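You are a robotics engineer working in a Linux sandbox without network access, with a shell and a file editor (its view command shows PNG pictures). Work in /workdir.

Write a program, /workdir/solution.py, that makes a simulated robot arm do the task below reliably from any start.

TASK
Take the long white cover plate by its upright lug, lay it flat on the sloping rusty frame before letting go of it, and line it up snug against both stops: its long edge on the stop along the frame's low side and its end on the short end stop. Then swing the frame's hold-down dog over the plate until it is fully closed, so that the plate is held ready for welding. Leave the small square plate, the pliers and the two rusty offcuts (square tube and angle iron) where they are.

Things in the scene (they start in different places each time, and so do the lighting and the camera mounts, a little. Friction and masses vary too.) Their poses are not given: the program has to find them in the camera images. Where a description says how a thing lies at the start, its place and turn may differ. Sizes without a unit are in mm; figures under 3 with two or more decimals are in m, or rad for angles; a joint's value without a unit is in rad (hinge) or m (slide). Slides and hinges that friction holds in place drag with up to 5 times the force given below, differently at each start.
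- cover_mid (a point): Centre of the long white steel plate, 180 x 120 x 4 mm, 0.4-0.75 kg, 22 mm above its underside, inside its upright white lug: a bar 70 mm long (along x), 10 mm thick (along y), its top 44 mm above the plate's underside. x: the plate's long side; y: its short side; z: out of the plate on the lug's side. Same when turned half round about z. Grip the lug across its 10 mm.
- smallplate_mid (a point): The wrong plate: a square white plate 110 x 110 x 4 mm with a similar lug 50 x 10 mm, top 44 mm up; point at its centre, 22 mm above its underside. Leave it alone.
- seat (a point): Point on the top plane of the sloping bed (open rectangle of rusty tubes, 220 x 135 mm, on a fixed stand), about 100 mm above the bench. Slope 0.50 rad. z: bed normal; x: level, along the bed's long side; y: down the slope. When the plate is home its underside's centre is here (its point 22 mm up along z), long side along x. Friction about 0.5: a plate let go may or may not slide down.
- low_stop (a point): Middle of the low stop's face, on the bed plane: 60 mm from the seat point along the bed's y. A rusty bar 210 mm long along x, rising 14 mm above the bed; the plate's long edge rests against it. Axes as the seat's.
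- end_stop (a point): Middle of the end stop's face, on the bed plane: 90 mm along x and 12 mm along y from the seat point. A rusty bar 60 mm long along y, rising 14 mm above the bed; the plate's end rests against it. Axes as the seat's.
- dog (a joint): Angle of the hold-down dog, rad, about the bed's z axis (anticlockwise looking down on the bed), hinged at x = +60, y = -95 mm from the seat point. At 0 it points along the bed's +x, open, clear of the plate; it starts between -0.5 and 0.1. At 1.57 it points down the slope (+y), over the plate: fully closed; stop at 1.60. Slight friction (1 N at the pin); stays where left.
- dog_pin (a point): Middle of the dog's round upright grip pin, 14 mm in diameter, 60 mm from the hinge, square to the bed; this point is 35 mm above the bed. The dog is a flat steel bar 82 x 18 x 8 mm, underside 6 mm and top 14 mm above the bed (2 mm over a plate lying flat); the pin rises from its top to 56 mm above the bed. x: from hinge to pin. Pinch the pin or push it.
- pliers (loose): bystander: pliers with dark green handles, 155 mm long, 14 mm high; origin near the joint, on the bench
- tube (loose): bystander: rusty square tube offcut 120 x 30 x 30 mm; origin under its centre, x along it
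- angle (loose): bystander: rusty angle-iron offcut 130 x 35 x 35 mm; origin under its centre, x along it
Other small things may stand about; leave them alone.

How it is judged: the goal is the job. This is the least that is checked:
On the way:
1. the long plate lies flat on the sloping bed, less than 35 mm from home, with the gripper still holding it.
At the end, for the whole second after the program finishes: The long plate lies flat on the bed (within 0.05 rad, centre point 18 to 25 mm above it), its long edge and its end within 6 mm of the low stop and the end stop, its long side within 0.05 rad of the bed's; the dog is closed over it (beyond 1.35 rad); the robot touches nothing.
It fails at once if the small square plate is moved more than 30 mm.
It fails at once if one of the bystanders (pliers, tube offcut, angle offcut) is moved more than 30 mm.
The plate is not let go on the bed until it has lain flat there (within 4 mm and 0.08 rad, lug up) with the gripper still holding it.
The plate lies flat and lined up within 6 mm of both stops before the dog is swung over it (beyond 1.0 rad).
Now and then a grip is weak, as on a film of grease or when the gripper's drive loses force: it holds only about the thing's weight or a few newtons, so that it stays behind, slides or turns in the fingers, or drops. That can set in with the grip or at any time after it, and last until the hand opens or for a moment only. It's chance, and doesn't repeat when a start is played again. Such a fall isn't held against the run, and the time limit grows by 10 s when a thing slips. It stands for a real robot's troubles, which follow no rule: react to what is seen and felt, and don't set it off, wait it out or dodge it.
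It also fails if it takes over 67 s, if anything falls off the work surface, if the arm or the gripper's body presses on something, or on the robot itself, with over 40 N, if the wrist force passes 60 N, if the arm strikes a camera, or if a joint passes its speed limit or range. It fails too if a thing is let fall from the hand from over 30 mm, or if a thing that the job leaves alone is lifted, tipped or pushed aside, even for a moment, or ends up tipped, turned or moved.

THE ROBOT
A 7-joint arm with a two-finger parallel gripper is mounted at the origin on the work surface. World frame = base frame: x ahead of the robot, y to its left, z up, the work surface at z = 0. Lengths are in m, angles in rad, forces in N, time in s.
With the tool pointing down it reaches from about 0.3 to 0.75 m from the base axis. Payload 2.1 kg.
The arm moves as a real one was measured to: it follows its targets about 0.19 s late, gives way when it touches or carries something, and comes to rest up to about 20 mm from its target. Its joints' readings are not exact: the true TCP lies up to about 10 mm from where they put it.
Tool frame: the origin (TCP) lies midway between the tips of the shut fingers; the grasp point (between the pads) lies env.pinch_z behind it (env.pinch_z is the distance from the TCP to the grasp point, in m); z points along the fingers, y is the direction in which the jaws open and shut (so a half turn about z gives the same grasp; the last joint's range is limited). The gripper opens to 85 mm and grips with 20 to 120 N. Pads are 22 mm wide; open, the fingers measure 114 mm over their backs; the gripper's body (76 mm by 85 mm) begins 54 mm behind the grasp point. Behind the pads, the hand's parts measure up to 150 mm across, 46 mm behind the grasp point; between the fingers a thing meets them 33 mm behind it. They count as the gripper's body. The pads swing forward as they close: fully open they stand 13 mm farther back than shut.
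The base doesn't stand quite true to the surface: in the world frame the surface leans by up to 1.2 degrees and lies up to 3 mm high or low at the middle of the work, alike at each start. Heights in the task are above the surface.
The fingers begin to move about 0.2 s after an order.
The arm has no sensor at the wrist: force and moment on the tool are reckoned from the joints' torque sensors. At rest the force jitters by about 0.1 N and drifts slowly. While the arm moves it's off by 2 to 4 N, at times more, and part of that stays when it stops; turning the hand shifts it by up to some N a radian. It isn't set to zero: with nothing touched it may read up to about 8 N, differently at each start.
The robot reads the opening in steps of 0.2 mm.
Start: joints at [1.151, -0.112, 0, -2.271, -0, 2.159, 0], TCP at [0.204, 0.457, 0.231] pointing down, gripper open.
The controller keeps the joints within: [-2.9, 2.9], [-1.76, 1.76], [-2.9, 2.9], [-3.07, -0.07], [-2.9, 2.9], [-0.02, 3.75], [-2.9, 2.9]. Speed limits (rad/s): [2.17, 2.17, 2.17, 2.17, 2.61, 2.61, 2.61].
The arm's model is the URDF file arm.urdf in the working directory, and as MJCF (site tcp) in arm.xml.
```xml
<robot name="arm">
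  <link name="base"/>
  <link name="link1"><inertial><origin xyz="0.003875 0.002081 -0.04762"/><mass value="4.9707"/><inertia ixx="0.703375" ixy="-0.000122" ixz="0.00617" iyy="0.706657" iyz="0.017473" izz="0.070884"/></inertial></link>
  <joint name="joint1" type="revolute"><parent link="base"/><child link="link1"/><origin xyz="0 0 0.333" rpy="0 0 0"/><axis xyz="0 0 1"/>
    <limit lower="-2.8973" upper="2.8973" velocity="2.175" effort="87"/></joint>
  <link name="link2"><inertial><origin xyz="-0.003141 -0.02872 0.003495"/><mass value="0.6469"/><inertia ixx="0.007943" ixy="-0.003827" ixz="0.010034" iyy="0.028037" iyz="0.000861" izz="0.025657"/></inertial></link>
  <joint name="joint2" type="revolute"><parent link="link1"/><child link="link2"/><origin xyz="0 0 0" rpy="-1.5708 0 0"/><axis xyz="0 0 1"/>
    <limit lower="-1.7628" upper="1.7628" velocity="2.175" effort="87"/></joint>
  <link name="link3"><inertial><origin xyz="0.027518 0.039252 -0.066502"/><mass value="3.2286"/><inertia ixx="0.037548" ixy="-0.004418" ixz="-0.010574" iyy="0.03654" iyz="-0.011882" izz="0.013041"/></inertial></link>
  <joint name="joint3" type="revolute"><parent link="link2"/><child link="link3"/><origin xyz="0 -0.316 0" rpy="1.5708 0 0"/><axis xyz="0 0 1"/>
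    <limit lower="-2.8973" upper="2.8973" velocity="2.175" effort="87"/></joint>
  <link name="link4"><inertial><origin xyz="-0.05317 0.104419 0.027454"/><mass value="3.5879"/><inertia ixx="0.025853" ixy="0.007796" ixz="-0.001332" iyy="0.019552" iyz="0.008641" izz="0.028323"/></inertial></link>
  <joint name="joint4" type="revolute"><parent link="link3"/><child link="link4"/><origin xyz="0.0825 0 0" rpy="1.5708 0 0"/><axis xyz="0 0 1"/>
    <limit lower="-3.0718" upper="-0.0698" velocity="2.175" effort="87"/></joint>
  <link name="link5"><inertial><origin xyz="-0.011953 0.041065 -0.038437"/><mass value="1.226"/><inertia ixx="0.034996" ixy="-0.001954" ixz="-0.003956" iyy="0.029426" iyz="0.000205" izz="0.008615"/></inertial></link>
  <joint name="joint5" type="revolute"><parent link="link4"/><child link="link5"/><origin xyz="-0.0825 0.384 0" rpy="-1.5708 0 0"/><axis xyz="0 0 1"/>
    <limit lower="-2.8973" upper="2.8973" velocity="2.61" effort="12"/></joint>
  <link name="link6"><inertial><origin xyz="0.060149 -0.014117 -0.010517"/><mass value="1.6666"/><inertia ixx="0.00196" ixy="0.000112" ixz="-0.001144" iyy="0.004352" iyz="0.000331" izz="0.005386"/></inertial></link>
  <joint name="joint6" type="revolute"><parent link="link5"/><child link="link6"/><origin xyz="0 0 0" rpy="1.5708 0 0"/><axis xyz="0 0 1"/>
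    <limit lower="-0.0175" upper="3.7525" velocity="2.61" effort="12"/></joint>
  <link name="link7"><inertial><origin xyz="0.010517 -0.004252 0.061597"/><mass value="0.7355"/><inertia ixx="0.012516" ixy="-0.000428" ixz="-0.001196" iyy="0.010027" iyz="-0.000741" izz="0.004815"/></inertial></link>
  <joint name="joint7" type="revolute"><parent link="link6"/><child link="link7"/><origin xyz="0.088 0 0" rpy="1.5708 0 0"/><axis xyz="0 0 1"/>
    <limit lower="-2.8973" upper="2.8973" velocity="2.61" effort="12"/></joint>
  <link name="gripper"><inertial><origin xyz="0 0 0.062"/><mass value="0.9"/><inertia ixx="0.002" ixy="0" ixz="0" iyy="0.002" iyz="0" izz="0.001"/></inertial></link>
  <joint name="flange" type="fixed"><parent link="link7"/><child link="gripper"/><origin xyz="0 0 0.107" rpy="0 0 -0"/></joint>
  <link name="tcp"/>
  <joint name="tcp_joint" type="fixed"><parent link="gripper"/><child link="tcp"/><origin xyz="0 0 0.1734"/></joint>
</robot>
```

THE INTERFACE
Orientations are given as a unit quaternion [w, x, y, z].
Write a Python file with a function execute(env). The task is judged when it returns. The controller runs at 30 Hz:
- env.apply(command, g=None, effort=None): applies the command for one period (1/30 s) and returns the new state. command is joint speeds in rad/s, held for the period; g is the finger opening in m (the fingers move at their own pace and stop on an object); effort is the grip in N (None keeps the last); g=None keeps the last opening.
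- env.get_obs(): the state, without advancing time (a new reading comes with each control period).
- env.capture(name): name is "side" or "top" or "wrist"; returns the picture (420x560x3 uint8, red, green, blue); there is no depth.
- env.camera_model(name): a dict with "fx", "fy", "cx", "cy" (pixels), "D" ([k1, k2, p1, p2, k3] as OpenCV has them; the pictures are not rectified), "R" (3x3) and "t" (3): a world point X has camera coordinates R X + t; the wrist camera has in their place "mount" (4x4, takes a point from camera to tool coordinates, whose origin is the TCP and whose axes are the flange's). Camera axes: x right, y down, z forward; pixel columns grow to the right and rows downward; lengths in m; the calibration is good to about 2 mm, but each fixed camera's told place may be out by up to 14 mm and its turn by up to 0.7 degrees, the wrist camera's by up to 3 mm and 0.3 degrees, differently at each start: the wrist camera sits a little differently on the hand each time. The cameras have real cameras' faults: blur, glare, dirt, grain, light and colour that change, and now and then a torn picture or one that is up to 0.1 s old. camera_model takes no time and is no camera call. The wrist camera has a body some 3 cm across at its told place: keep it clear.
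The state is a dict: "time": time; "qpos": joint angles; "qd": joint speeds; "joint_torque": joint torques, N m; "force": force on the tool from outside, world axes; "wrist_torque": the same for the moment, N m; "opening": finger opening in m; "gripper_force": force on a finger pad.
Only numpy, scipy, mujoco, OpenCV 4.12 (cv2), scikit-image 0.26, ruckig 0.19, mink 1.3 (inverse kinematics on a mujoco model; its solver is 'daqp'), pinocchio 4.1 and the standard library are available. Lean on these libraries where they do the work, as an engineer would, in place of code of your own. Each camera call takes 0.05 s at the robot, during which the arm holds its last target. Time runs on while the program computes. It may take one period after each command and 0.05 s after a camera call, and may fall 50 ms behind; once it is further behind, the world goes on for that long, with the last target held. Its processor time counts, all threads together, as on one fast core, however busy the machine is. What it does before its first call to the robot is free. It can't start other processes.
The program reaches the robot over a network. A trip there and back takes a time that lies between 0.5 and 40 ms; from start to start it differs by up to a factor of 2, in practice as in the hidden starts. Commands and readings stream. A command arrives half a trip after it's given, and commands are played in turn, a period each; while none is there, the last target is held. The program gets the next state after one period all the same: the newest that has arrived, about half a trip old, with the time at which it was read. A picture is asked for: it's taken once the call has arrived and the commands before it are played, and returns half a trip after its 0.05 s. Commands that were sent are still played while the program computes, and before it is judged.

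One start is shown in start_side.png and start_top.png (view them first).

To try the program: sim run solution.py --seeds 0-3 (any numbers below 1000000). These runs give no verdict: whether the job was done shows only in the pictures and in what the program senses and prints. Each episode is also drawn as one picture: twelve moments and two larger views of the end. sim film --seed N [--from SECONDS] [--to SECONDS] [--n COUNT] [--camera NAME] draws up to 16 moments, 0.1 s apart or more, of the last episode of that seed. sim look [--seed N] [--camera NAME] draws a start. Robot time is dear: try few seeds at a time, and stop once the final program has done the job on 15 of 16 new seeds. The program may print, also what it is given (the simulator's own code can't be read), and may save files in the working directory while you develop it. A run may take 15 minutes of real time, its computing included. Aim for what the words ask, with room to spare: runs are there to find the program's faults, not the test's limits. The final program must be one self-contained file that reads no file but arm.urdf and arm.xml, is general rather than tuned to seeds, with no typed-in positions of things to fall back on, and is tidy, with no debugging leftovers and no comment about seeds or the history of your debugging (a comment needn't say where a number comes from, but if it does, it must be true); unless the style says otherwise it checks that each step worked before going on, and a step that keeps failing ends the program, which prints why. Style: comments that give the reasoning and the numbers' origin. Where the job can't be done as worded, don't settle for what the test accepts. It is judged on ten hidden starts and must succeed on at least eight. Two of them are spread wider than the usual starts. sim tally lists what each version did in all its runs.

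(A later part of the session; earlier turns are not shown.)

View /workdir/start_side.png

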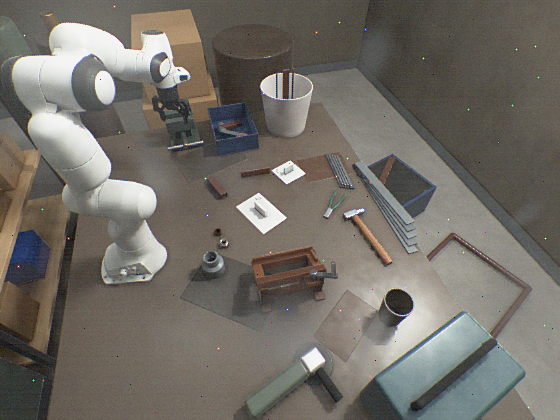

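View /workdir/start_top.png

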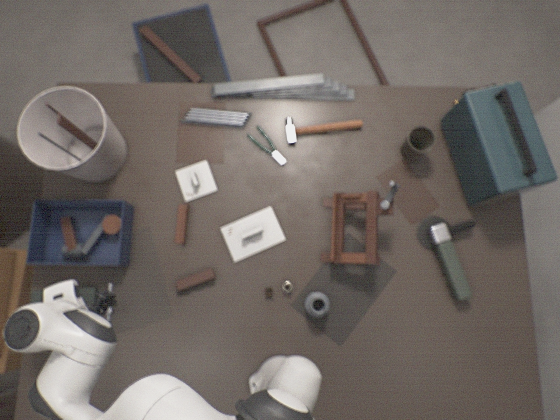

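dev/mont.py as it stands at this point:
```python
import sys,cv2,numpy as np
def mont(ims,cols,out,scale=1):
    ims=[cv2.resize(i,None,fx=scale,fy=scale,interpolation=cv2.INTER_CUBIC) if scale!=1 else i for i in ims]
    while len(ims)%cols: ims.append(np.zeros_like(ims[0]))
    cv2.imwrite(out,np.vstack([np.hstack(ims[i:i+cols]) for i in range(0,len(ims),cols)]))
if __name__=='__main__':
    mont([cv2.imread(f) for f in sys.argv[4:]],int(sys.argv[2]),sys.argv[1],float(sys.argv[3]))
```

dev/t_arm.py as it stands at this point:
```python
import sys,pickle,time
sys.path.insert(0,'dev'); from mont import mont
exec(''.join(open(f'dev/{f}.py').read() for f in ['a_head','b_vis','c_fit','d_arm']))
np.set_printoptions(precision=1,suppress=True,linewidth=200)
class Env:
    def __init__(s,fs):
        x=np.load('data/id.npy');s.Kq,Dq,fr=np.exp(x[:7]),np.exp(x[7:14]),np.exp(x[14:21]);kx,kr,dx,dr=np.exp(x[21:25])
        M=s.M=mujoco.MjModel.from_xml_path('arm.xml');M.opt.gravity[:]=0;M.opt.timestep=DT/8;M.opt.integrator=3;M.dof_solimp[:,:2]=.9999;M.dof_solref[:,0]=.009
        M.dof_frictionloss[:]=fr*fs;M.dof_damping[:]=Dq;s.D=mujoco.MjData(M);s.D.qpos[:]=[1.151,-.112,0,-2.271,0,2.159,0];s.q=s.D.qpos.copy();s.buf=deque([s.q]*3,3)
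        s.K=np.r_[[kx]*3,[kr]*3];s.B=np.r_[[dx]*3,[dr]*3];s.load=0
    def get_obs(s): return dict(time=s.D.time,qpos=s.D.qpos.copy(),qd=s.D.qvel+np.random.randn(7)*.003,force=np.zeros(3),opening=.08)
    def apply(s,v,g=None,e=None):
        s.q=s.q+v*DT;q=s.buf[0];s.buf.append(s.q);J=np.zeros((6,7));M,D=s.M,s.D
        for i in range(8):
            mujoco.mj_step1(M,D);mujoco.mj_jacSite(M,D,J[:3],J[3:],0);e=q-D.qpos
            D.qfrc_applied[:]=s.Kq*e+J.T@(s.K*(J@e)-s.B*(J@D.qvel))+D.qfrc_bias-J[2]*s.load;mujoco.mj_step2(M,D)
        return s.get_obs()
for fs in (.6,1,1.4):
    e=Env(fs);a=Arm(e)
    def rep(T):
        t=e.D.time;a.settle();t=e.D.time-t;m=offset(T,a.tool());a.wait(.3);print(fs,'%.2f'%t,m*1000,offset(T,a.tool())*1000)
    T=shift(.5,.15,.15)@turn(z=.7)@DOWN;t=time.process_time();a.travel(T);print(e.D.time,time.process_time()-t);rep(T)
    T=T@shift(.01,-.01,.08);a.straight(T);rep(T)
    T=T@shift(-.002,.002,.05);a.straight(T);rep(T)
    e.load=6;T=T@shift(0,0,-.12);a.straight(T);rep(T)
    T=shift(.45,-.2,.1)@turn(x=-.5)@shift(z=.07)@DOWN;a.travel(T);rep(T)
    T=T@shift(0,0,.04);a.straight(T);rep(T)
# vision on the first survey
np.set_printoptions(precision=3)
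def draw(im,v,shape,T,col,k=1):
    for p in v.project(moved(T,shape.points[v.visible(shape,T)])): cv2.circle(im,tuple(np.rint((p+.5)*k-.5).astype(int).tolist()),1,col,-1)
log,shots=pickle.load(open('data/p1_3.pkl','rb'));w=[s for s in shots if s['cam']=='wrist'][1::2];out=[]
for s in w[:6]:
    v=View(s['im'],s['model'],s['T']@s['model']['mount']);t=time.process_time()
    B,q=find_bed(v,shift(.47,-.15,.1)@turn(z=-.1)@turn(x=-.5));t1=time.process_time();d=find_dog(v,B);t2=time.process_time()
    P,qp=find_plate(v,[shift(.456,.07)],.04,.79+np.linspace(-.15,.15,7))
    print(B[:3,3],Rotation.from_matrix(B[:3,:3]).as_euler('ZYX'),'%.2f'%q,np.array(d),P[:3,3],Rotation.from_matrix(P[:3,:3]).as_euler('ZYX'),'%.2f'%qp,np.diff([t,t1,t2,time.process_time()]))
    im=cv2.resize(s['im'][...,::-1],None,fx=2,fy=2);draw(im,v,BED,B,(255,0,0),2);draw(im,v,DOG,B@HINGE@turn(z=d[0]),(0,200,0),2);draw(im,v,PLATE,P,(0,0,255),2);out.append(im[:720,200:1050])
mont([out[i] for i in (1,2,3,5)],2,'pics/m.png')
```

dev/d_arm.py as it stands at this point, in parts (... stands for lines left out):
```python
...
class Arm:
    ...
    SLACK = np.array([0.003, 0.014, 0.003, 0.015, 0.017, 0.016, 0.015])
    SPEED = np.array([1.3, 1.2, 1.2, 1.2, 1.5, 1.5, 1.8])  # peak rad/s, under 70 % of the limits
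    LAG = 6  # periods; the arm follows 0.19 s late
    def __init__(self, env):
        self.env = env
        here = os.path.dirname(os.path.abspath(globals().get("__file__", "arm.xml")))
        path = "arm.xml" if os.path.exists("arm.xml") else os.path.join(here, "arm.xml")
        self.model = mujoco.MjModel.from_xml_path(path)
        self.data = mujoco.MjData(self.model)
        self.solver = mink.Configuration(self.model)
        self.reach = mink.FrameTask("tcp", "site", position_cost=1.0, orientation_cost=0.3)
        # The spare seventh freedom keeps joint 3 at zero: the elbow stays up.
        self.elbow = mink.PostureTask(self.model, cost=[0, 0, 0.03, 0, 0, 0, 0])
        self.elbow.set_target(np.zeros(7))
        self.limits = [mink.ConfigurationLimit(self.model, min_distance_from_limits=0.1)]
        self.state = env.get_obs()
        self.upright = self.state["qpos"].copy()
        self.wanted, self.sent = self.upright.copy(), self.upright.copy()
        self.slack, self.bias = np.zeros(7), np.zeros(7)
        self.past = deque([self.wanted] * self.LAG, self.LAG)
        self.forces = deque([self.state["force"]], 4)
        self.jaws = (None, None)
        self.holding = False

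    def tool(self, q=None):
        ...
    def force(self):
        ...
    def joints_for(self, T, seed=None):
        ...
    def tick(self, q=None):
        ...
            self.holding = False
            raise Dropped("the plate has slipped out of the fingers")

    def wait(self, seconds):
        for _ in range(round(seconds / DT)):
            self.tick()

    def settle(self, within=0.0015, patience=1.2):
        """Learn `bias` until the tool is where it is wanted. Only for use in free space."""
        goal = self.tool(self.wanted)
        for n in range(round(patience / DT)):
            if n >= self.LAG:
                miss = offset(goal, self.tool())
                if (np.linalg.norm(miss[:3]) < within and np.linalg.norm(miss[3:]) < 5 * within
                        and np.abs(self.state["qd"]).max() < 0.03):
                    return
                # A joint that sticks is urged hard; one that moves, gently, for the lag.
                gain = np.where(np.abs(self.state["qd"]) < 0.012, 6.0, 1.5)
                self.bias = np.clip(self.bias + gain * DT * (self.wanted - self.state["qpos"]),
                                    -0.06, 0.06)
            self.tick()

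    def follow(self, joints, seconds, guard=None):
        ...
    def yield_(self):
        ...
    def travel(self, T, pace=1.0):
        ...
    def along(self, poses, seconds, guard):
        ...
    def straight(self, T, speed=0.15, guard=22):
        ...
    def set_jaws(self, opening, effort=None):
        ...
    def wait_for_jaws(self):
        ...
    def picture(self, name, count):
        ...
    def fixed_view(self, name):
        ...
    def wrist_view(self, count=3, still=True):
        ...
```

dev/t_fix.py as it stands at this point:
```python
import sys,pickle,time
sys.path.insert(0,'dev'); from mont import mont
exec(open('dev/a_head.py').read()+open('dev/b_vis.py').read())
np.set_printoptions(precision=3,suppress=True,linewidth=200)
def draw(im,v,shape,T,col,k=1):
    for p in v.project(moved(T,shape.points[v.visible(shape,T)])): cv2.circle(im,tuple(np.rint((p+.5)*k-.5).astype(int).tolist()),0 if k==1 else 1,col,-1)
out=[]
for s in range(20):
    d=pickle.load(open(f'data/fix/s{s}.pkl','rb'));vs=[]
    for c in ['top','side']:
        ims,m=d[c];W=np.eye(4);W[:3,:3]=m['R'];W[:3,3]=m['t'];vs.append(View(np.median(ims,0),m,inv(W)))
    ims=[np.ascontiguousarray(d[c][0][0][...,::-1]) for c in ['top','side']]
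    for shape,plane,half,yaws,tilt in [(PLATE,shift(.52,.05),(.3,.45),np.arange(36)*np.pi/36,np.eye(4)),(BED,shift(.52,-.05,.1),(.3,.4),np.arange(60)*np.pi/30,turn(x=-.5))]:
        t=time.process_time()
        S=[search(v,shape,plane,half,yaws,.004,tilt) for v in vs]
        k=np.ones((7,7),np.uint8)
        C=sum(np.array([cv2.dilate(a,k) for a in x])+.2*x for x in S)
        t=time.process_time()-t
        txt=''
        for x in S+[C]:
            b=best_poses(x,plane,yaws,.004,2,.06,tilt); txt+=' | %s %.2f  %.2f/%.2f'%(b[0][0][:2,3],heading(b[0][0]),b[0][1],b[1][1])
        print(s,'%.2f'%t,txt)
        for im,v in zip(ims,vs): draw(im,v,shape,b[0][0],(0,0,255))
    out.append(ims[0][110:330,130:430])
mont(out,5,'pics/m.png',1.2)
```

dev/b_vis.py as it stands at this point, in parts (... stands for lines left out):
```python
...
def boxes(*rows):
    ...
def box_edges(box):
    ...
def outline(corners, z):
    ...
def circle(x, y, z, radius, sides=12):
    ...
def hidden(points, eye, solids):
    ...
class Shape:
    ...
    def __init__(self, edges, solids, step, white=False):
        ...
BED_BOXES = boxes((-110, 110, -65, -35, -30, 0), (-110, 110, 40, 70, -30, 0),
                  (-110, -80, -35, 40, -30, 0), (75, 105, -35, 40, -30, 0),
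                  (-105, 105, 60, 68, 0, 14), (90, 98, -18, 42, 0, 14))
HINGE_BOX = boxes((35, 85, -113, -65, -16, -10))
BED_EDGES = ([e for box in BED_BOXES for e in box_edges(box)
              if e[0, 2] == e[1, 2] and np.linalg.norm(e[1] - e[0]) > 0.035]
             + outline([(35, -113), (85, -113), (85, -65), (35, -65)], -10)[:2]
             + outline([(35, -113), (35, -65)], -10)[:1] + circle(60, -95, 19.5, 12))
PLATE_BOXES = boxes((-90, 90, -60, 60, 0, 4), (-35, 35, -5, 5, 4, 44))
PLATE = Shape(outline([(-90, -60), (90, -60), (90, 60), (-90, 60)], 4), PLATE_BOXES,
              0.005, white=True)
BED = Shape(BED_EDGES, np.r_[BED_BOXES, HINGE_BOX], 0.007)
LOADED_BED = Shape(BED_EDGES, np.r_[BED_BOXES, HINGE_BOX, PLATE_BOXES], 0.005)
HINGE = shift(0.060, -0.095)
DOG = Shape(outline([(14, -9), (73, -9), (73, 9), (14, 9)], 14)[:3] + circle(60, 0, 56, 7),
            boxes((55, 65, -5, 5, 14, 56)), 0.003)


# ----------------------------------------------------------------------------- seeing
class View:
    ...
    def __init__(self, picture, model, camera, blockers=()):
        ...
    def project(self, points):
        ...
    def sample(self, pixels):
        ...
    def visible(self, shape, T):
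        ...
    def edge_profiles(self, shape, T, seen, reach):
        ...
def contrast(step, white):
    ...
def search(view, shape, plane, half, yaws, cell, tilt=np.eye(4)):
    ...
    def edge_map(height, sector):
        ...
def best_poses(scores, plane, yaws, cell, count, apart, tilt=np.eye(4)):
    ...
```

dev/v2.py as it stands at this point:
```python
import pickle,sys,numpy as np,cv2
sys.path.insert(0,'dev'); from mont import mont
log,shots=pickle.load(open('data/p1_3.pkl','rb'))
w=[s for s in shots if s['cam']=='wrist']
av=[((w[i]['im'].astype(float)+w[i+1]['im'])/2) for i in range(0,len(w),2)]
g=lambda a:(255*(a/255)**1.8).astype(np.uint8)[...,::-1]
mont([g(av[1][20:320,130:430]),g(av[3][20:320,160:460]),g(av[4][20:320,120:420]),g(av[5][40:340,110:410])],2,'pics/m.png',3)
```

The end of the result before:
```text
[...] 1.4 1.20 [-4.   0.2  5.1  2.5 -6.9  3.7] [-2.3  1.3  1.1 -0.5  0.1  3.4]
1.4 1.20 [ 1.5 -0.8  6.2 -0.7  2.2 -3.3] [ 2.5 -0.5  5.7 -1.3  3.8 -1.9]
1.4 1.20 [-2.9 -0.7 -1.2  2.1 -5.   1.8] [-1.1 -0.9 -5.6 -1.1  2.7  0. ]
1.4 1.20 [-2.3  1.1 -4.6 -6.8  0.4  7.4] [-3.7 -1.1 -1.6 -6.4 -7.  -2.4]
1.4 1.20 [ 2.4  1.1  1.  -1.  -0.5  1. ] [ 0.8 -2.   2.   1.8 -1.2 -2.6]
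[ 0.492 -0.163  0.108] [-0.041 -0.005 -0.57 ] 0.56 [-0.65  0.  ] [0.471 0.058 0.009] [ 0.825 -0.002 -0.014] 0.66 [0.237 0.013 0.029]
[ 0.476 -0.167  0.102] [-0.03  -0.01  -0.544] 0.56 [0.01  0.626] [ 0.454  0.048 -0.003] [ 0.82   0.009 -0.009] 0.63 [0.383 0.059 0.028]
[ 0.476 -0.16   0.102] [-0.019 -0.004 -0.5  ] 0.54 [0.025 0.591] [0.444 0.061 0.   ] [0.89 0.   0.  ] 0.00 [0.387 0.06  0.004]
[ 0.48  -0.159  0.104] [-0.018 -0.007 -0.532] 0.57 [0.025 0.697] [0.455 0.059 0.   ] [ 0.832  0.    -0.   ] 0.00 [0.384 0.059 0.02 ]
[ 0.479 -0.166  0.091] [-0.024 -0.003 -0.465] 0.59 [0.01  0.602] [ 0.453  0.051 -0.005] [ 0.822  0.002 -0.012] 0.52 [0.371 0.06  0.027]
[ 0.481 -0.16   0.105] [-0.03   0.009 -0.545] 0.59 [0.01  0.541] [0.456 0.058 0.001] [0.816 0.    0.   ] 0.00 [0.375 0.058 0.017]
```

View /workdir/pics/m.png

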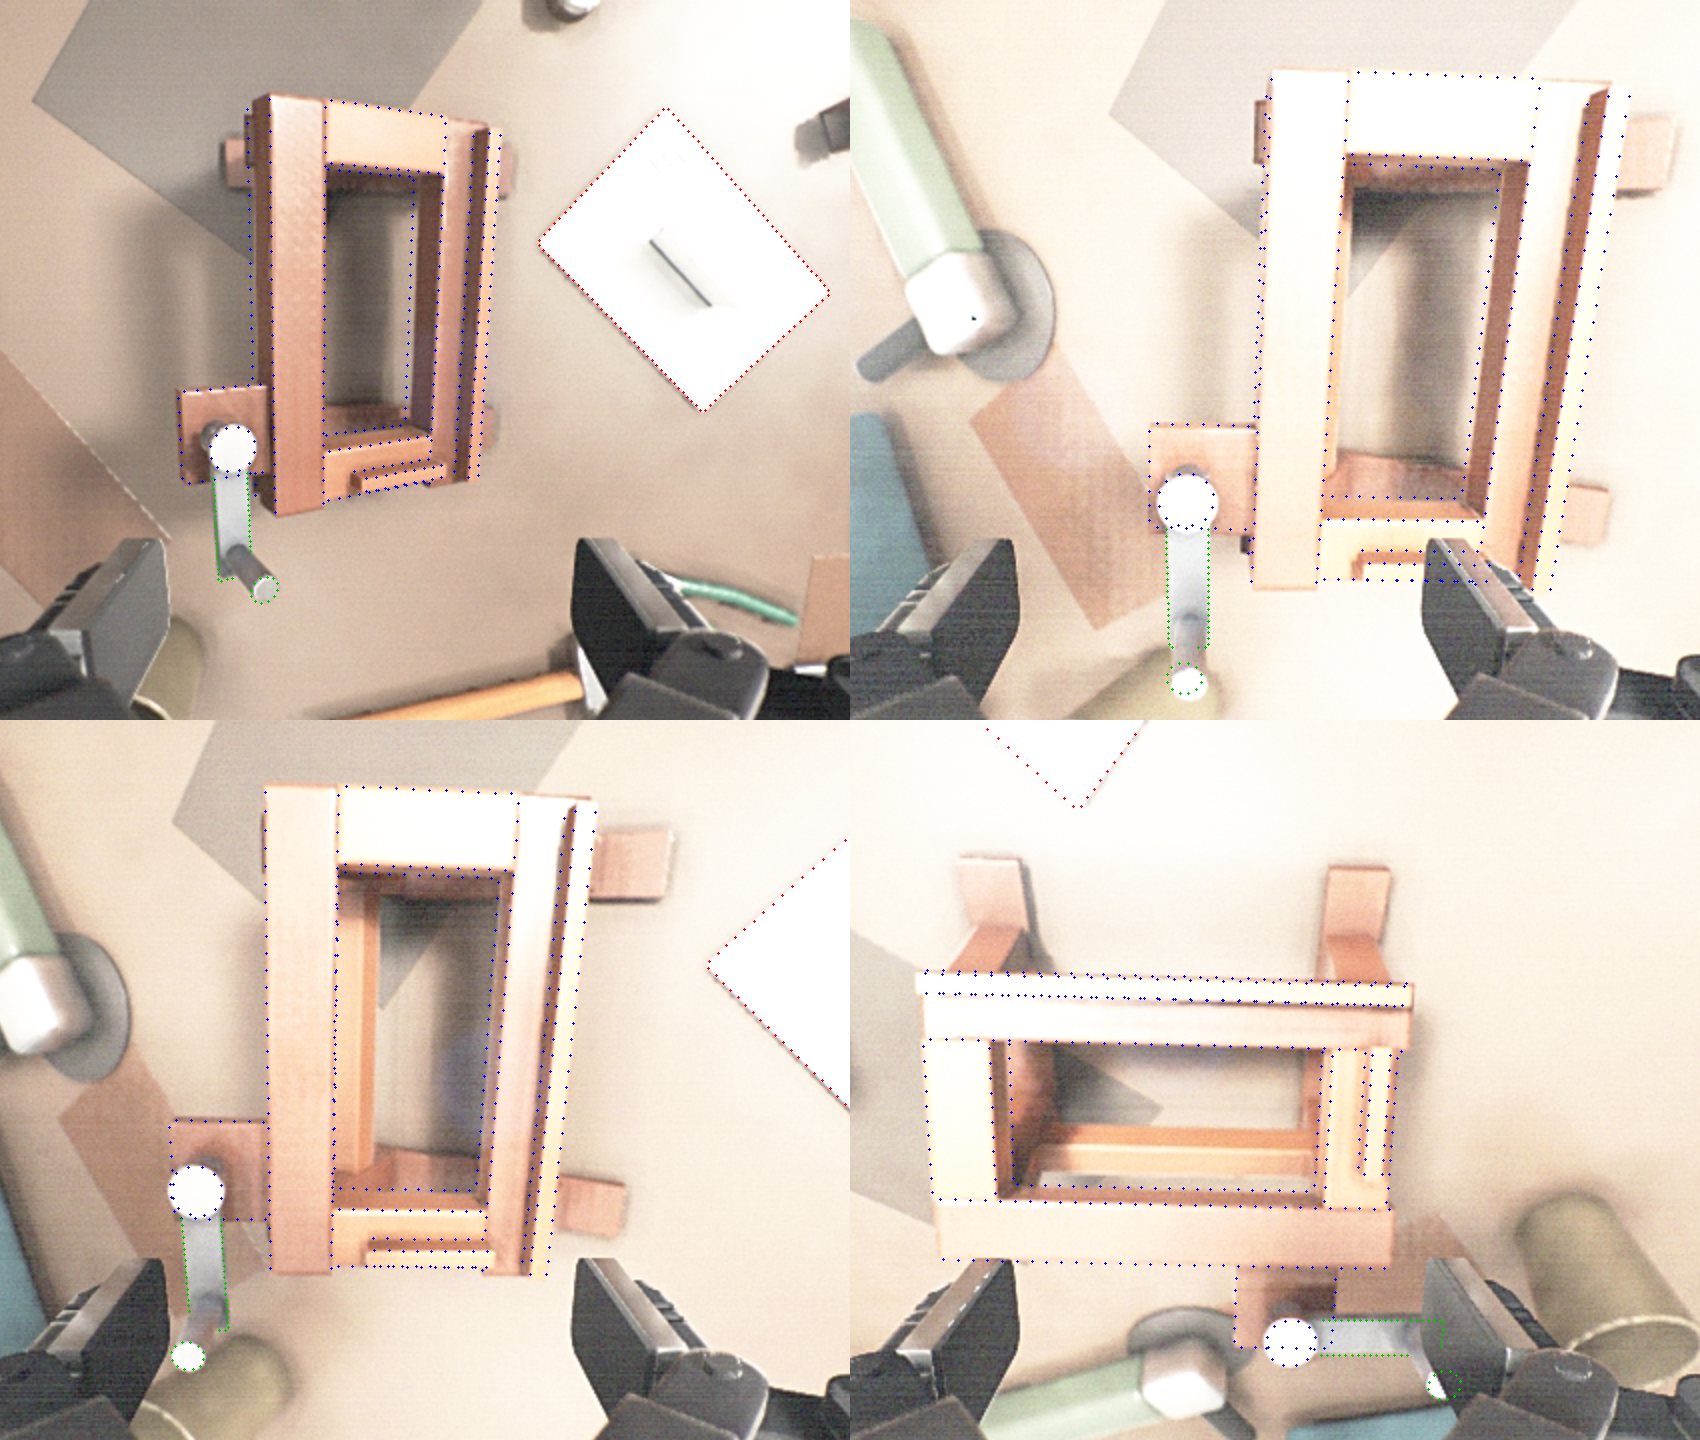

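```bash
cd /workdir; cat > dev/t_set.py <<'E'
src=open('dev/t_arm.py').read().split('for fs in')[0];exec(src)
import itertools
def make(k1,k2,dz,sl,sg):
    class A(Arm):
        SLACK=Arm.SLACK*sl
        def settle(self,within=.002,patience=1.0):
            goal=self.tool(self.wanted)
            for n in range(round(patience/DT)):
                if n>=self.LAG:
                    miss=offset(goal,self.tool())
                    if np.linalg.norm(miss[:3])<within and np.linalg.norm(miss[3:])<6*within and np.abs(self.state['qd']).max()<.03: return
                    e=self.wanted-self.state['qpos']-sg*self.state['qd'];e=np.where(abs(e)<dz,0,e)
                    self.bias=self.bias+np.where(abs(self.state['qd'])<.012,k1,k2)*DT*np.clip(e,-.008,.008)
                self.tick()
    return A
R=[]
for p in itertools.product((2,4,7),(0,2),(.0,.002),(.6,1),(0,.3)):
    er=[];rng=np.random.default_rng(0)
    for fs in (.8,1,1.2):
      for r in range(2):
        e=Env(fs);a=make(*p)(e)
        def rep(T):
            t=e.D.time;a.settle();t=e.D.time-t;a.wait(.3);m=offset(T,a.tool())*1000;er.append([t,np.linalg.norm(m[:3]),np.linalg.norm(m[3:])])
        T=shift(rng.uniform(.42,.65),rng.uniform(0,.3),.15)@turn(z=rng.uniform(-1,1.5))@DOWN;a.travel(T)
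        T=T@shift(*rng.normal(0,.008,2),.08);a.straight(T);rep(T)
        T=T@shift(*rng.normal(0,.002,2),.05);a.straight(T);rep(T)
        e.load=6;T=T@shift(0,0,-.12);a.straight(T)
        T=shift(.45,-.2,.1)@turn(x=-.5)@shift(z=.07)@DOWN;a.travel(T);rep(T)
        T=T@shift(0,0,.04);a.straight(T);rep(T)
    R.append((np.mean(er,0)[1],p,np.mean(er,0),np.max(er,0)))
np.set_printoptions(precision=2)
for r in sorted(R)[:14]+sorted(R)[-2:]: print(*r[1:])
E
python dev/t_set.py
cat > dev/t_dim.py <<'E'
import sys,pickle,time
src=''.join(open(f'dev/{f}.py').read() for f in ['a_head','b_vis','c_fit'])
exec(src);np.set_printoptions(precision=3,suppress=True,linewidth=200)
log,shots=pickle.load(open('data/p1_3.pkl','rb'));w=[s for s in shots if s['cam']=='wrist'][1::2]
vs=[View(s['im'],s['model'],s['T']@s['model']['mount']) for s in w[1:6]]
for dep in (20,22,24,25,26,28):
    exec(src.replace('-30, 0)',f'-{dep}, 0)'))
    r=[find_bed(v,shift(.47,-.15,.1)@turn(z=-.1)@turn(x=-.5)) for v in vs]
    print(dep,np.array([x[1] for x in r]),np.array([Rotation.from_matrix(x[0][:3,:3]).as_euler('ZYX')[2] for x in r]),np.array([x[0][2,3] for x in r]))
E
python dev/t_dim.py
```

```text
(7, 2, 0.002, 1, 0.3) [0.95 2.38 5.65] [ 1.    4.83 19.24]
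(7, 2, 0.0, 1, 0.3) [0.95 2.67 5.94] [ 1.    5.91 16.58]
(4, 2, 0.0, 1, 0.3) [0.95 3.23 6.54] [ 1.   10.77 19.38]
(7, 2, 0.0, 0.6, 0.3) [0.92 3.25 6.06] [ 1.   14.7  21.01]
(7, 2, 0.002, 0.6, 0.3) [0.9  3.36 5.91] [ 1.   13.33 18.88]
(7, 2, 0.0, 1, 0) [0.95 3.38 6.49] [ 1.    8.05 15.46]
(4, 2, 0.002, 1, 0.3) [0.97 3.56 6.83] [ 1.   10.39 18.72]
(4, 2, 0.002, 0.6, 0.3) [0.93 3.61 5.87] [ 1.   10.72 19.45]
(4, 2, 0.0, 1, 0) [0.97 3.61 6.78] [ 1.   11.14 18.92]
(7, 0, 0.0, 1, 0.3) [0.97 3.64 7.56] [ 1.    6.79 19.01]
(4, 2, 0.002, 1, 0) [0.97 3.65 6.79] [ 1.   12.23 19.38]
(7, 0, 0.0, 1, 0) [0.97 3.68 7.64] [ 1.    7.21 17.66]
(7, 0, 0.002, 1, 0) [0.99 3.69 8.47] [ 1.    8.96 20.19]
(7, 2, 0.002, 1, 0) [1.   3.77 8.27] [ 1.    6.6  18.07]
(2, 0, 0.002, 0.6, 0) [0.91 5.99 9.91] [ 1.   21.9  38.71]
(2, 0, 0.0, 1, 0.3) [ 1.    6.02 10.25] [ 1.   15.37 23.85]
20 [0.631 0.579 0.573 0.604 0.588] [-0.554 -0.551 -0.563 -0.55  -0.516] [0.103 0.102 0.103 0.102 0.105]
22 [0.629 0.596 0.575 0.627 0.598] [-0.549 -0.543 -0.557 -0.549 -0.52 ] [0.102 0.102 0.103 0.102 0.105]
24 [0.623 0.6   0.57  0.633 0.6  ] [-0.543 -0.532 -0.553 -0.544 -0.526] [0.102 0.102 0.103 0.101 0.105]
25 [0.616 0.596 0.569 0.619 0.592] [-0.541 -0.525 -0.551 -0.541 -0.53 ] [0.101 0.102 0.103 0.101 0.105]
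26 [0.616 0.587 0.569 0.615 0.594] [-0.538 -0.517 -0.548 -0.537 -0.533] [0.101 0.102 0.103 0.101 0.105]
28 [0.599 0.568 0.563 0.6   0.598] [-0.534 -0.5   -0.541 -0.495 -0.539] [0.101 0.102 0.103 0.095 0.105]
```

```bash
cd /workdir; sed -i 's/-30, 0)/-24, 0)/g' dev/b_vis.py; sed -i 's/itertools.product((2,4,7),(0,2),(.0,.002),(.6,1),(0,.3))/itertools.product((7,10,14),(2,4,7),(.001,.002),(.8,1),(.3,.45,.6))/' dev/t_set.py; python dev/t_set.py
```

```text
(7, 4, 0.001, 1, 0.3) [0.95 2.14 5.33] [ 1.    6.55 19.98]
(7, 4, 0.002, 1, 0.3) [0.95 2.21 5.28] [ 1.    6.7  18.11]
(7, 7, 0.002, 1, 0.3) [0.96 2.23 5.64] [ 1.    5.87 16.13]
(10, 4, 0.002, 1, 0.3) [0.95 2.26 5.14] [ 1.    5.77 12.34]
(7, 4, 0.001, 0.8, 0.3) [0.91 2.26 4.42] [ 1.    8.73 13.74]
(7, 7, 0.001, 1, 0.3) [0.94 2.38 5.28] [ 1.    5.45 13.86]
(7, 7, 0.002, 0.8, 0.3) [0.95 2.39 5.14] [1.   5.93 9.39]
(10, 7, 0.002, 0.8, 0.3) [0.93 2.44 4.81] [1.   4.77 9.63]
(7, 4, 0.002, 0.8, 0.3) [0.94 2.47 4.87] [ 1.    9.1  12.63]
(7, 4, 0.002, 0.8, 0.45) [0.96 2.58 5.17] [ 1.    9.04 12.04]
(10, 7, 0.002, 1, 0.3) [0.91 2.62 4.56] [ 1.    6.64 10.8 ]
(7, 2, 0.001, 0.8, 0.3) [0.93 2.66 5.23] [ 1.    9.46 12.09]
(7, 7, 0.001, 0.8, 0.3) [0.93 2.73 4.56] [1.   8.73 8.94]
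(7, 2, 0.002, 1, 0.3) [0.94 2.73 5.7 ] [ 1.    5.04 19.27]
(14, 2, 0.001, 1, 0.45) [ 0.98  7.21 12.59] [ 1.   14.31 24.19]
(14, 2, 0.002, 0.8, 0.3) [ 0.99  7.3  12.18] [ 1.   15.73 33.66]
```

```bash
cd /workdir; python - <<'E'
s=open('dev/d_arm.py').read()
a=s.index("                # A joint that sticks");b=s.index("            self.tick()\n\n    def follow")
s=s[:a]+'''                # The error as it will be 0.3 s on, which allows for the lag. Errors too
                # small to matter are left, or the joints would hunt about their friction.
                error = self.wanted - self.state["qpos"] - 0.3 * self.state["qd"]
                error = np.where(np.abs(error) < 0.0015, 0, np.clip(error, -0.01, 0.01))
                self.bias = np.clip(self.bias + 6.5 * DT * error, -0.06, 0.06)
'''+s[b:]
s=s.replace("within=0.0015, patience=1.2","within=0.002, patience=1.0").replace("< 5 * within","< 6 * within")
s=s.replace('''        here = os.path.dirname(os.path.abspath(globals().get("__file__", "arm.xml")))
        path = "arm.xml" if os.path.exists("arm.xml") else os.path.join(here, "arm.xml")
        self.model = mujoco.MjModel.from_xml_path(path)''','''        self.model = mujoco.MjModel.from_xml_path("arm.xml")''')
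open('dev/d_arm.py','w').write(s)
s=open('dev/a_head.py').read().replace("import os\n","");open('dev/a_head.py','w').write(s)
E
cat > dev/e_job.py <<'E'
# ---------------------------------------------------------------------------- the job

# The fingertips stop 9 mm above the plate: room for error, yet most of the lug is held.
GRIP = shift(z=0.013) @ DOWN
GRIP_FORCE = 100
NEAR_OPEN = 0.040  # 13 mm or more to either side of lug or pin, and quick to shut
SEEN = 0.40  # support that counts as found
# The plate lands short of both stops, but still clear of the open dog behind it.
LANDING = shift(-0.010, -0.008)
SNUG = 0.003  # half the allowed gap


class Job:
    def __init__(self, env):
        self.arm = Arm(env)
        self.bed = None  # pose of the seat point
        self.hand_turn = 0.0  # 0 or pi: which way round the hand works on the bed
        self.dog = None

    def say(self, text):
        print(f"{self.arm.state['time']:5.1f} s  {text}")

    def check_time(self):
        # A slip extends the limit by 10 s; past that, trying again is pointless.
        if self.arm.state["time"] > TIME_LIMIT + 10:
            raise Failure("out of time")

    # Finding things

    def over_bed(self, bed, extra_turn=0.0):
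        """Square on to the bed, the camera 0.3 m off, with frame and dog in the picture."""
        return (bed @ shift(0.008, -0.035) @ turn(z=self.hand_turn + extra_turn)
                @ shift(0.020, 0, 0.157) @ DOWN)

    def survey_bed(self, guesses):
        for guess in guesses:
            outward = np.arctan2(guess[1, 3], guess[0, 3])
            self.hand_turn = 0.0 if np.cos(heading(guess) - outward) > -0.3 else np.pi
            for _ in range(2):
                self.arm.travel(self.over_bed(guess))
                view = self.arm.wrist_view()
                bed, quality = find_bed(view, guess)
                self.say(f"frame at {np.round(bed[:3, 3], 3)}, support {quality:.2f}")
                if quality < SEEN:
                    break
                if np.linalg.norm(offset(guess, bed)[:2]) < 0.025:
                    self.bed, self.dog = bed, find_dog(view, bed)[0]
                    return
                guess = bed  # too near the picture's edge: look again from the right place
        raise Failure("the frame was not found")

    def facing_bed(self, plate):
        """The plate's pose, taken the way round that needs least turning to reach the bed."""
        return nearer_half_turn(plate, self.bed @ turn(z=self.hand_turn))

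    def survey_plate(self, guesses):
        for guess in map(self.facing_bed, guesses):
            self.arm.travel(guess @ shift(0.01, 0, 0.17) @ DOWN)
            plate, quality = find_plate(self.arm.wrist_view(), [guess], 0.05,
                                        np.linspace(-0.16, 0.16, 9))
            self.say(f"plate at {np.round(plate[:3, 3], 3)}, support {quality:.2f}")
            if quality > SEEN:
                return plate
        raise Failure("the long plate was not found")

    def held_plate(self, view, expected):
        """The plate's pose in the tool's axes. Between flat pads it can only slide along x
        and z and turn about y, so these are searched if it is not where expected."""
        spread = (0.01, 0.003, 0.01, 0.012, 0.1, 0.015)
        plate, quality = fit(view, PLATE, view.tool @ expected, spread)
        if quality < 0.55:
            tries = [view.tool @ expected @ shift(x, 0, z) @ turn(y=pitch)
                     for x in np.arange(-0.024, 0.025, 0.004)
                     for z in np.arange(-0.027, 0.007, 0.003)
                     for pitch in np.arange(-0.4, 0.41, 0.1)]
            tries.sort(key=lambda T: -support(view, PLATE, T))
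            plate, quality = best_fit(view, PLATE, [plate] + tries[:4], spread)
        return inv(view.tool) @ plate, quality

    # Handling the plate

    def grasp(self, plate):
        """Shut the fingers on the lug. Returns the plate's pose in the tool's axes."""
        arm = self.arm
        arm.set_jaws(NEAR_OPEN, GRIP_FORCE)
        plate = self.facing_bed(plate)
        # A last look with the fingertips 20 mm above the lug.
        if not arm.straight(plate @ shift(z=0.052) @ GRIP, 0.18):
            raise Setback("something is in the way above the plate")
        arm.settle(0.004, 0.6)
        closer, quality = fit(arm.wrist_view(2), PLATE, plate,
                              (0.01, 0.01, 0.01, 0.015, 0.015, 0.05), (6, 4, 3, 2, 1.5, 1))
        plate = closer if quality > SEEN else plate
        if not arm.straight(plate @ GRIP, 0.08, guard=12):
            raise Setback("the fingers met something on the way to the lug")
        arm.settle()
        arm.set_jaws(0.0, GRIP_FORCE)
        opening = arm.wait_for_jaws()
        if not 0.006 < opening < 0.014:
            raise Setback(f"the fingers shut on {1000 * opening:.0f} mm, not on the lug")
        arm.holding = True
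        view = arm.wrist_view(2)
        held, quality = self.held_plate(view, inv(view.tool) @ plate)
        return held if quality > SEEN else inv(view.tool) @ plate

    def lift(self, held):
        """Raise the plate a little and see that it came along; if not, put it back."""
        arm = self.arm
        start = arm.tool(arm.wanted)
        arm.straight(start @ shift(z=-0.028), 0.07, guard=30)
        now, quality = self.held_plate(arm.wrist_view(2), held)
        slip = offset(held, now)
        self.say(f"lifted; slip {np.round(1000 * slip[:3], 1)} mm, {slip[4]:.2f} rad, "
                 f"support {quality:.2f}")
        if quality > SEEN and (np.linalg.norm(slip[:3]) > 0.005 or abs(slip[4]) > 0.08):
            arm.straight(start, 0.06, guard=14)
            raise Setback("the plate slips in the fingers")
        return now if quality > SEEN else held

    def above_landing(self, held, height):
        return self.bed @ LANDING @ shift(z=height) @ turn(z=self.hand_turn) @ inv(held)

    def carry(self, held):
        """Bring the plate to 20 mm above its landing place; returns how it is held there."""
        arm = self.arm
        here = arm.tool(arm.wanted)
        away = offset(self.bed @ turn(z=self.hand_turn), here @ held)
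        if np.linalg.norm(away[:2]) > 0.04 or np.linalg.norm(away[3:]) > 0.3:
            # At the height of the bed's upper edge the plate clears all that stands about.
            rise = max(self.bed[2, 3] + 0.03 - (here @ held)[2, 3], 0.04)
            arm.straight(shift(z=rise) @ here, 0.2, guard=30)
            arm.travel(self.above_landing(held, 0.065), pace=0.8)
            held = self.recheck(held)
        if not arm.straight(self.above_landing(held, 0.022), 0.1, guard=15):
            arm.straight(self.above_landing(held, 0.035))
        arm.settle()
        return held

    def recheck(self, held):
        now, quality = self.held_plate(self.arm.wrist_view(2), held)
        slip = offset(held, now)
        self.say(f"held; slip {np.round(1000 * slip[:3], 1)} mm, {slip[4]:.2f} rad, "
                 f"support {quality:.2f}")
        return now if quality > SEEN else held

    def press(self, zero, push, axis, seconds):
        """Move along the bed's axes so as to push with the given forces (None: hold still)
        until the one on `axis` is nearly reached and the hand has stopped."""
        arm, axes = self.arm, self.bed[:3, :3]
        active = np.array([f is not None for f in push])
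        push = np.array([f or 0.0 for f in push])
        T, trail = arm.tool(arm.wanted), deque(maxlen=6)
        for _ in range(round(seconds / DT)):
            felt = (zero - arm.force()) @ axes
            # The arm yields about 1 mm per N; 2.5 mm/s per N stays stable with its lag.
            speed = np.clip(0.0025 * (push - felt), -0.025, 0.025) * active
            T = shift(*axes @ speed * DT) @ T
            arm.tick(arm.joints_for(T, arm.wanted))
            if axis is not None:
                trail.append(arm.tool()[:3, 3] @ axes[:, axis])
                if felt[axis] / push[axis] > 0.8 and len(trail) == 6 and np.ptp(trail) < 7e-4:
                    return True
        return False

    def seat(self, held):
        """Lay the plate on the bed and slide it into both stops, still holding it."""
        arm = self.arm
        arm.wait(0.15)
        zero = arm.force()  # includes the plate's weight, so only contact is felt
        # The pushes are well above the 2 to 4 N error of the force reading plus the
        # friction of the plate pressed on with 8 N.
        landed = self.press(zero, (None, None, -10), 2, 3.0)
        low = self.press(zero, (None, 15, -8), 1, 2.5)
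        end = self.press(zero, (18, 6, -8), 0, 2.5)
        self.press(zero, (12, 12, -8), None, 0.4)
        view = arm.wrist_view(2)
        held, quality = self.held_plate(view, held)
        lie = offset(self.bed, nearer_half_turn(view.tool @ held, self.bed))
        self.say(f"seated {landed, low, end}; {np.round(1000 * lie, 1)}, support {quality:.2f}")
        # Ease off, so that the arm does not spring into the lug when the fingers open.
        self.press(zero, (2, 2, -5), None, 0.5)

    def let_go(self):
        self.arm.holding = False
        self.arm.set_jaws(NEAR_OPEN)
        self.arm.wait_for_jaws()
        self.arm.straight(self.arm.tool(self.arm.wanted) @ shift(z=-0.05), guard=30)

    def inspect(self, extra_turn=0.0):
        """Frame, plate and dog from one picture, so that the gaps owe nothing to the arm's
        errors. Returns the plate's pose, or None if it is not flat on the bed."""
        self.arm.straight(self.over_bed(self.bed, extra_turn), 0.2)
        view = self.arm.wrist_view()
        bed, quality = fit(view, LOADED_BED, self.bed, (0.005, 0.005, 0.005, 0.01, 0.01, 0.01))
        if quality > SEEN:
            self.bed = bed
        plate, found = find_plate(view, [self.bed], 0.03, np.linspace(-0.2, 0.2, 11))
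        self.dog, seen = find_dog(view, self.bed)
        self.say(f"inspect {np.round(1000 * offset(self.bed, plate), 1)} {quality:.2f} {found:.2f} dog {self.dog:.2f} {seen:.2f}")
        return plate if found > SEEN else None

    # The dog

    def at_pin(self, angle, height):
        return (self.bed @ HINGE @ turn(z=angle) @ shift(0.060, 0, height)
                @ turn(z=self.hand_turn) @ DOWN)

    def swing_dog(self):
        """Pinch the pin with the jaws along its path and lead it round, turning with it."""
        arm = self.arm
        low = 0.026  # fingertips 12 mm above the dog's bar
        arm.set_jaws(NEAR_OPEN, 30)
        arm.straight(self.at_pin(self.dog, 0.075), 0.2)
        if not arm.straight(self.at_pin(self.dog, low), 0.08, guard=12):
            raise Setback("the fingers met something on the way to the pin")
        arm.settle(0.003, 0.6)
        arm.set_jaws(0.0, 30)
        opening = arm.wait_for_jaws()
        if not 0.010 < opening < 0.018:
            raise Setback(f"the fingers shut on {1000 * opening:.0f} mm, not on the pin")
        # Aim a little past the hinge's stop at 1.60, since the arm trails under the drag.
        angles = np.linspace(self.dog, 1.66, 13)[1:]
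        arm.along([self.at_pin(a, low) for a in angles], 0.6 + angles[-1] - self.dog, guard=22)
        arm.wait(0.4)
        arm.yield_()

    def run(self):
        arm = self.arm
        arm.set_jaws(0.085)
        views = [arm.fixed_view("top"), arm.fixed_view("side")]
        plates = rough_poses(views, PLATE, 0.0, np.arange(36) * np.pi / 36)
        self.survey_bed(rough_poses(views, BED, SEAT_HEIGHT, np.arange(60) * np.pi / 30,
                                    turn(x=-SLOPE)))
        plate = self.survey_plate(plates)
        self.seat(self.carry(self.lift(self.grasp(plate))))
        self.let_go()
        self.inspect()
        self.swing_dog()
        self.let_go()
        self.inspect(np.pi / 2)


def execute(env):
    job = Job(env)
    try:
        job.run()
    except (Failure, Setback) as why:
        job.say(f"giving up: {why}")
E
cat > dev/rec.py <<'E'


# ---- recorder (development only)
import pickle, os
_execute=execute; _L=dict(obs=[],views=[],fits=[],text=[])
class _Env:
    def __init__(s,e): s.e=e
    def __getattr__(s,n): return getattr(s.e,n)
    def apply(s,v,g=None,effort=None):
        o=s.e.apply(v,g,effort); a=_L['arm']; _L['obs'].append(dict(o,sent=a.sent.copy(),wanted=a.wanted.copy(),g=g)); return o
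_vi=View.__init__
def _init(s,picture,model,camera,blockers=()):
    _vi(s,picture,model,camera,blockers); s.k=len(_L['views']); _L['views'].append(dict(im=picture.astype(np.uint8),model=model,camera=camera,blockers=s.blockers,t=_L['arm'].state['time']))
View.__init__=_init
_fit=fit
def fit(view,shape,*a,**k):
    r=_fit(view,shape,*a,**k); _L['fits'].append((view.k,[n for n in ('PLATE','BED','LOADED_BED') if globals()[n] is shape][0],r[0],r[1],a[0])); return r
_ai=Arm.__init__
def _ainit(s,e): _ai(s,e); _L['arm']=s
Arm.__init__=_ainit
def execute(env):
    try: _execute(_Env(env))
    finally:
        del _L['arm']; pickle.dump(_L,open('data/last_%d.pkl'%int(abs(env.camera_model('top')['t'][0])*1e7),'wb'))
E
cat > dev/run.sh <<'E'
#!/bin/bash
# usage: run.sh seeds... ; builds solution.py, runs it with the recorder appended (plus $EXTRA)
cd /workdir; cat dev/{a_head,b_vis,c_fit,d_arm,e_job}.py > solution.py; cat solution.py $EXTRA dev/rec.py > dev/recorded.py
for s in "$@"; do sim run dev/recorded.py --seeds $s; f=$(ls -t data/last_*.pkl|head -1); mv $f data/r$s.pkl; done
E
cat > dev/show.py <<'E'
import sys,pickle
sys.path.insert(0,'dev'); from mont import mont
exec(open('solution.py').read())
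def load(s):
    L=pickle.load(open(f'data/r{s}.pkl','rb'));V=[]
    for d in L['views']:
        v=View(d['im'],d['model'],d['camera'],d['blockers']);v.im=d['im'];v.t=d['t'];V.append(v)
        if d['blockers']: v.tool=d['blockers'][0][0]
    return L,V
def draw(im,v,shape,T,col):
    for p in v.project(moved(T,shape.points[v.visible(shape,T)])): cv2.circle(im,tuple(np.rint(p).astype(int).tolist()),1,col,-1)
def panel(L,V,k):
    v=V[k];im=np.ascontiguousarray(v.im[...,::-1]);txt='%d t=%.1f'%(k,v.t)
    for n,c in (('PLATE',(0,0,255)),('BED',(255,0,0)),('LOADED_BED',(255,0,0))):
        f=[x for x in L['fits'] if x[0]==k and x[1]==n]
        if f: f=max(f,key=lambda x:x[3]);draw(im,v,globals()[n],f[2],c);txt+=' %s %.2f'%(n[0],f[3])
    cv2.putText(im,txt,(5,410),0,.6,(0,255,255),2);return im
if __name__=='__main__':
    out=[]
    for a in sys.argv[1:]:
        s,*ks=a.split(':');L,V=load(s)
        out+=[panel(L,V,k) for k in (map(int,ks[0].split(',')) if ks else range(2,len(V)))]
    mont(out,3 if len(out)<=9 else 4,'pics/m.png')
E
chmod +x dev/run.sh; dev/run.sh 0; python dev/show.py 0
```

View /workdir/pics/m.png

```text
seed 0: ran (36.19 s, 2.0 s of it while the program computed)
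  peaks (forces smoothed over 0.04 s; joint_speed as a share of its limit): {'wrist_N': 16.11, 'joint_speed': 0.58}
  printed:
      3.9 s  frame at [ 0.479 -0.16   0.103], support 0.57
      6.3 s  plate at [0.463 0.063 0.003], support 0.71
     12.1 s  lifted; slip [ 0.   0.1 -0.4] mm, -0.00 rad, support 0.67
     15.1 s  held; slip [-0.   0.  -0.8] mm, 0.00 rad, support 0.77
     22.9 s  seated (True, True, True); [ -2.4   6.1   7.7 -30.9  33.8   8.7], support 0.66
     26.0 s  inspect [-1.4 -1.3  4.3 -0.3  0.1  2.4] 0.47 0.69 dog 0.03 0.65
     34.8 s  inspect [-1.2 -2.4  3.6  6.8 -4.2 20.9] 0.49 0.64 dog 1.57 0.61
seed 0 drawn, picture: /workdir/pics/film_23_0.png
1 run
```

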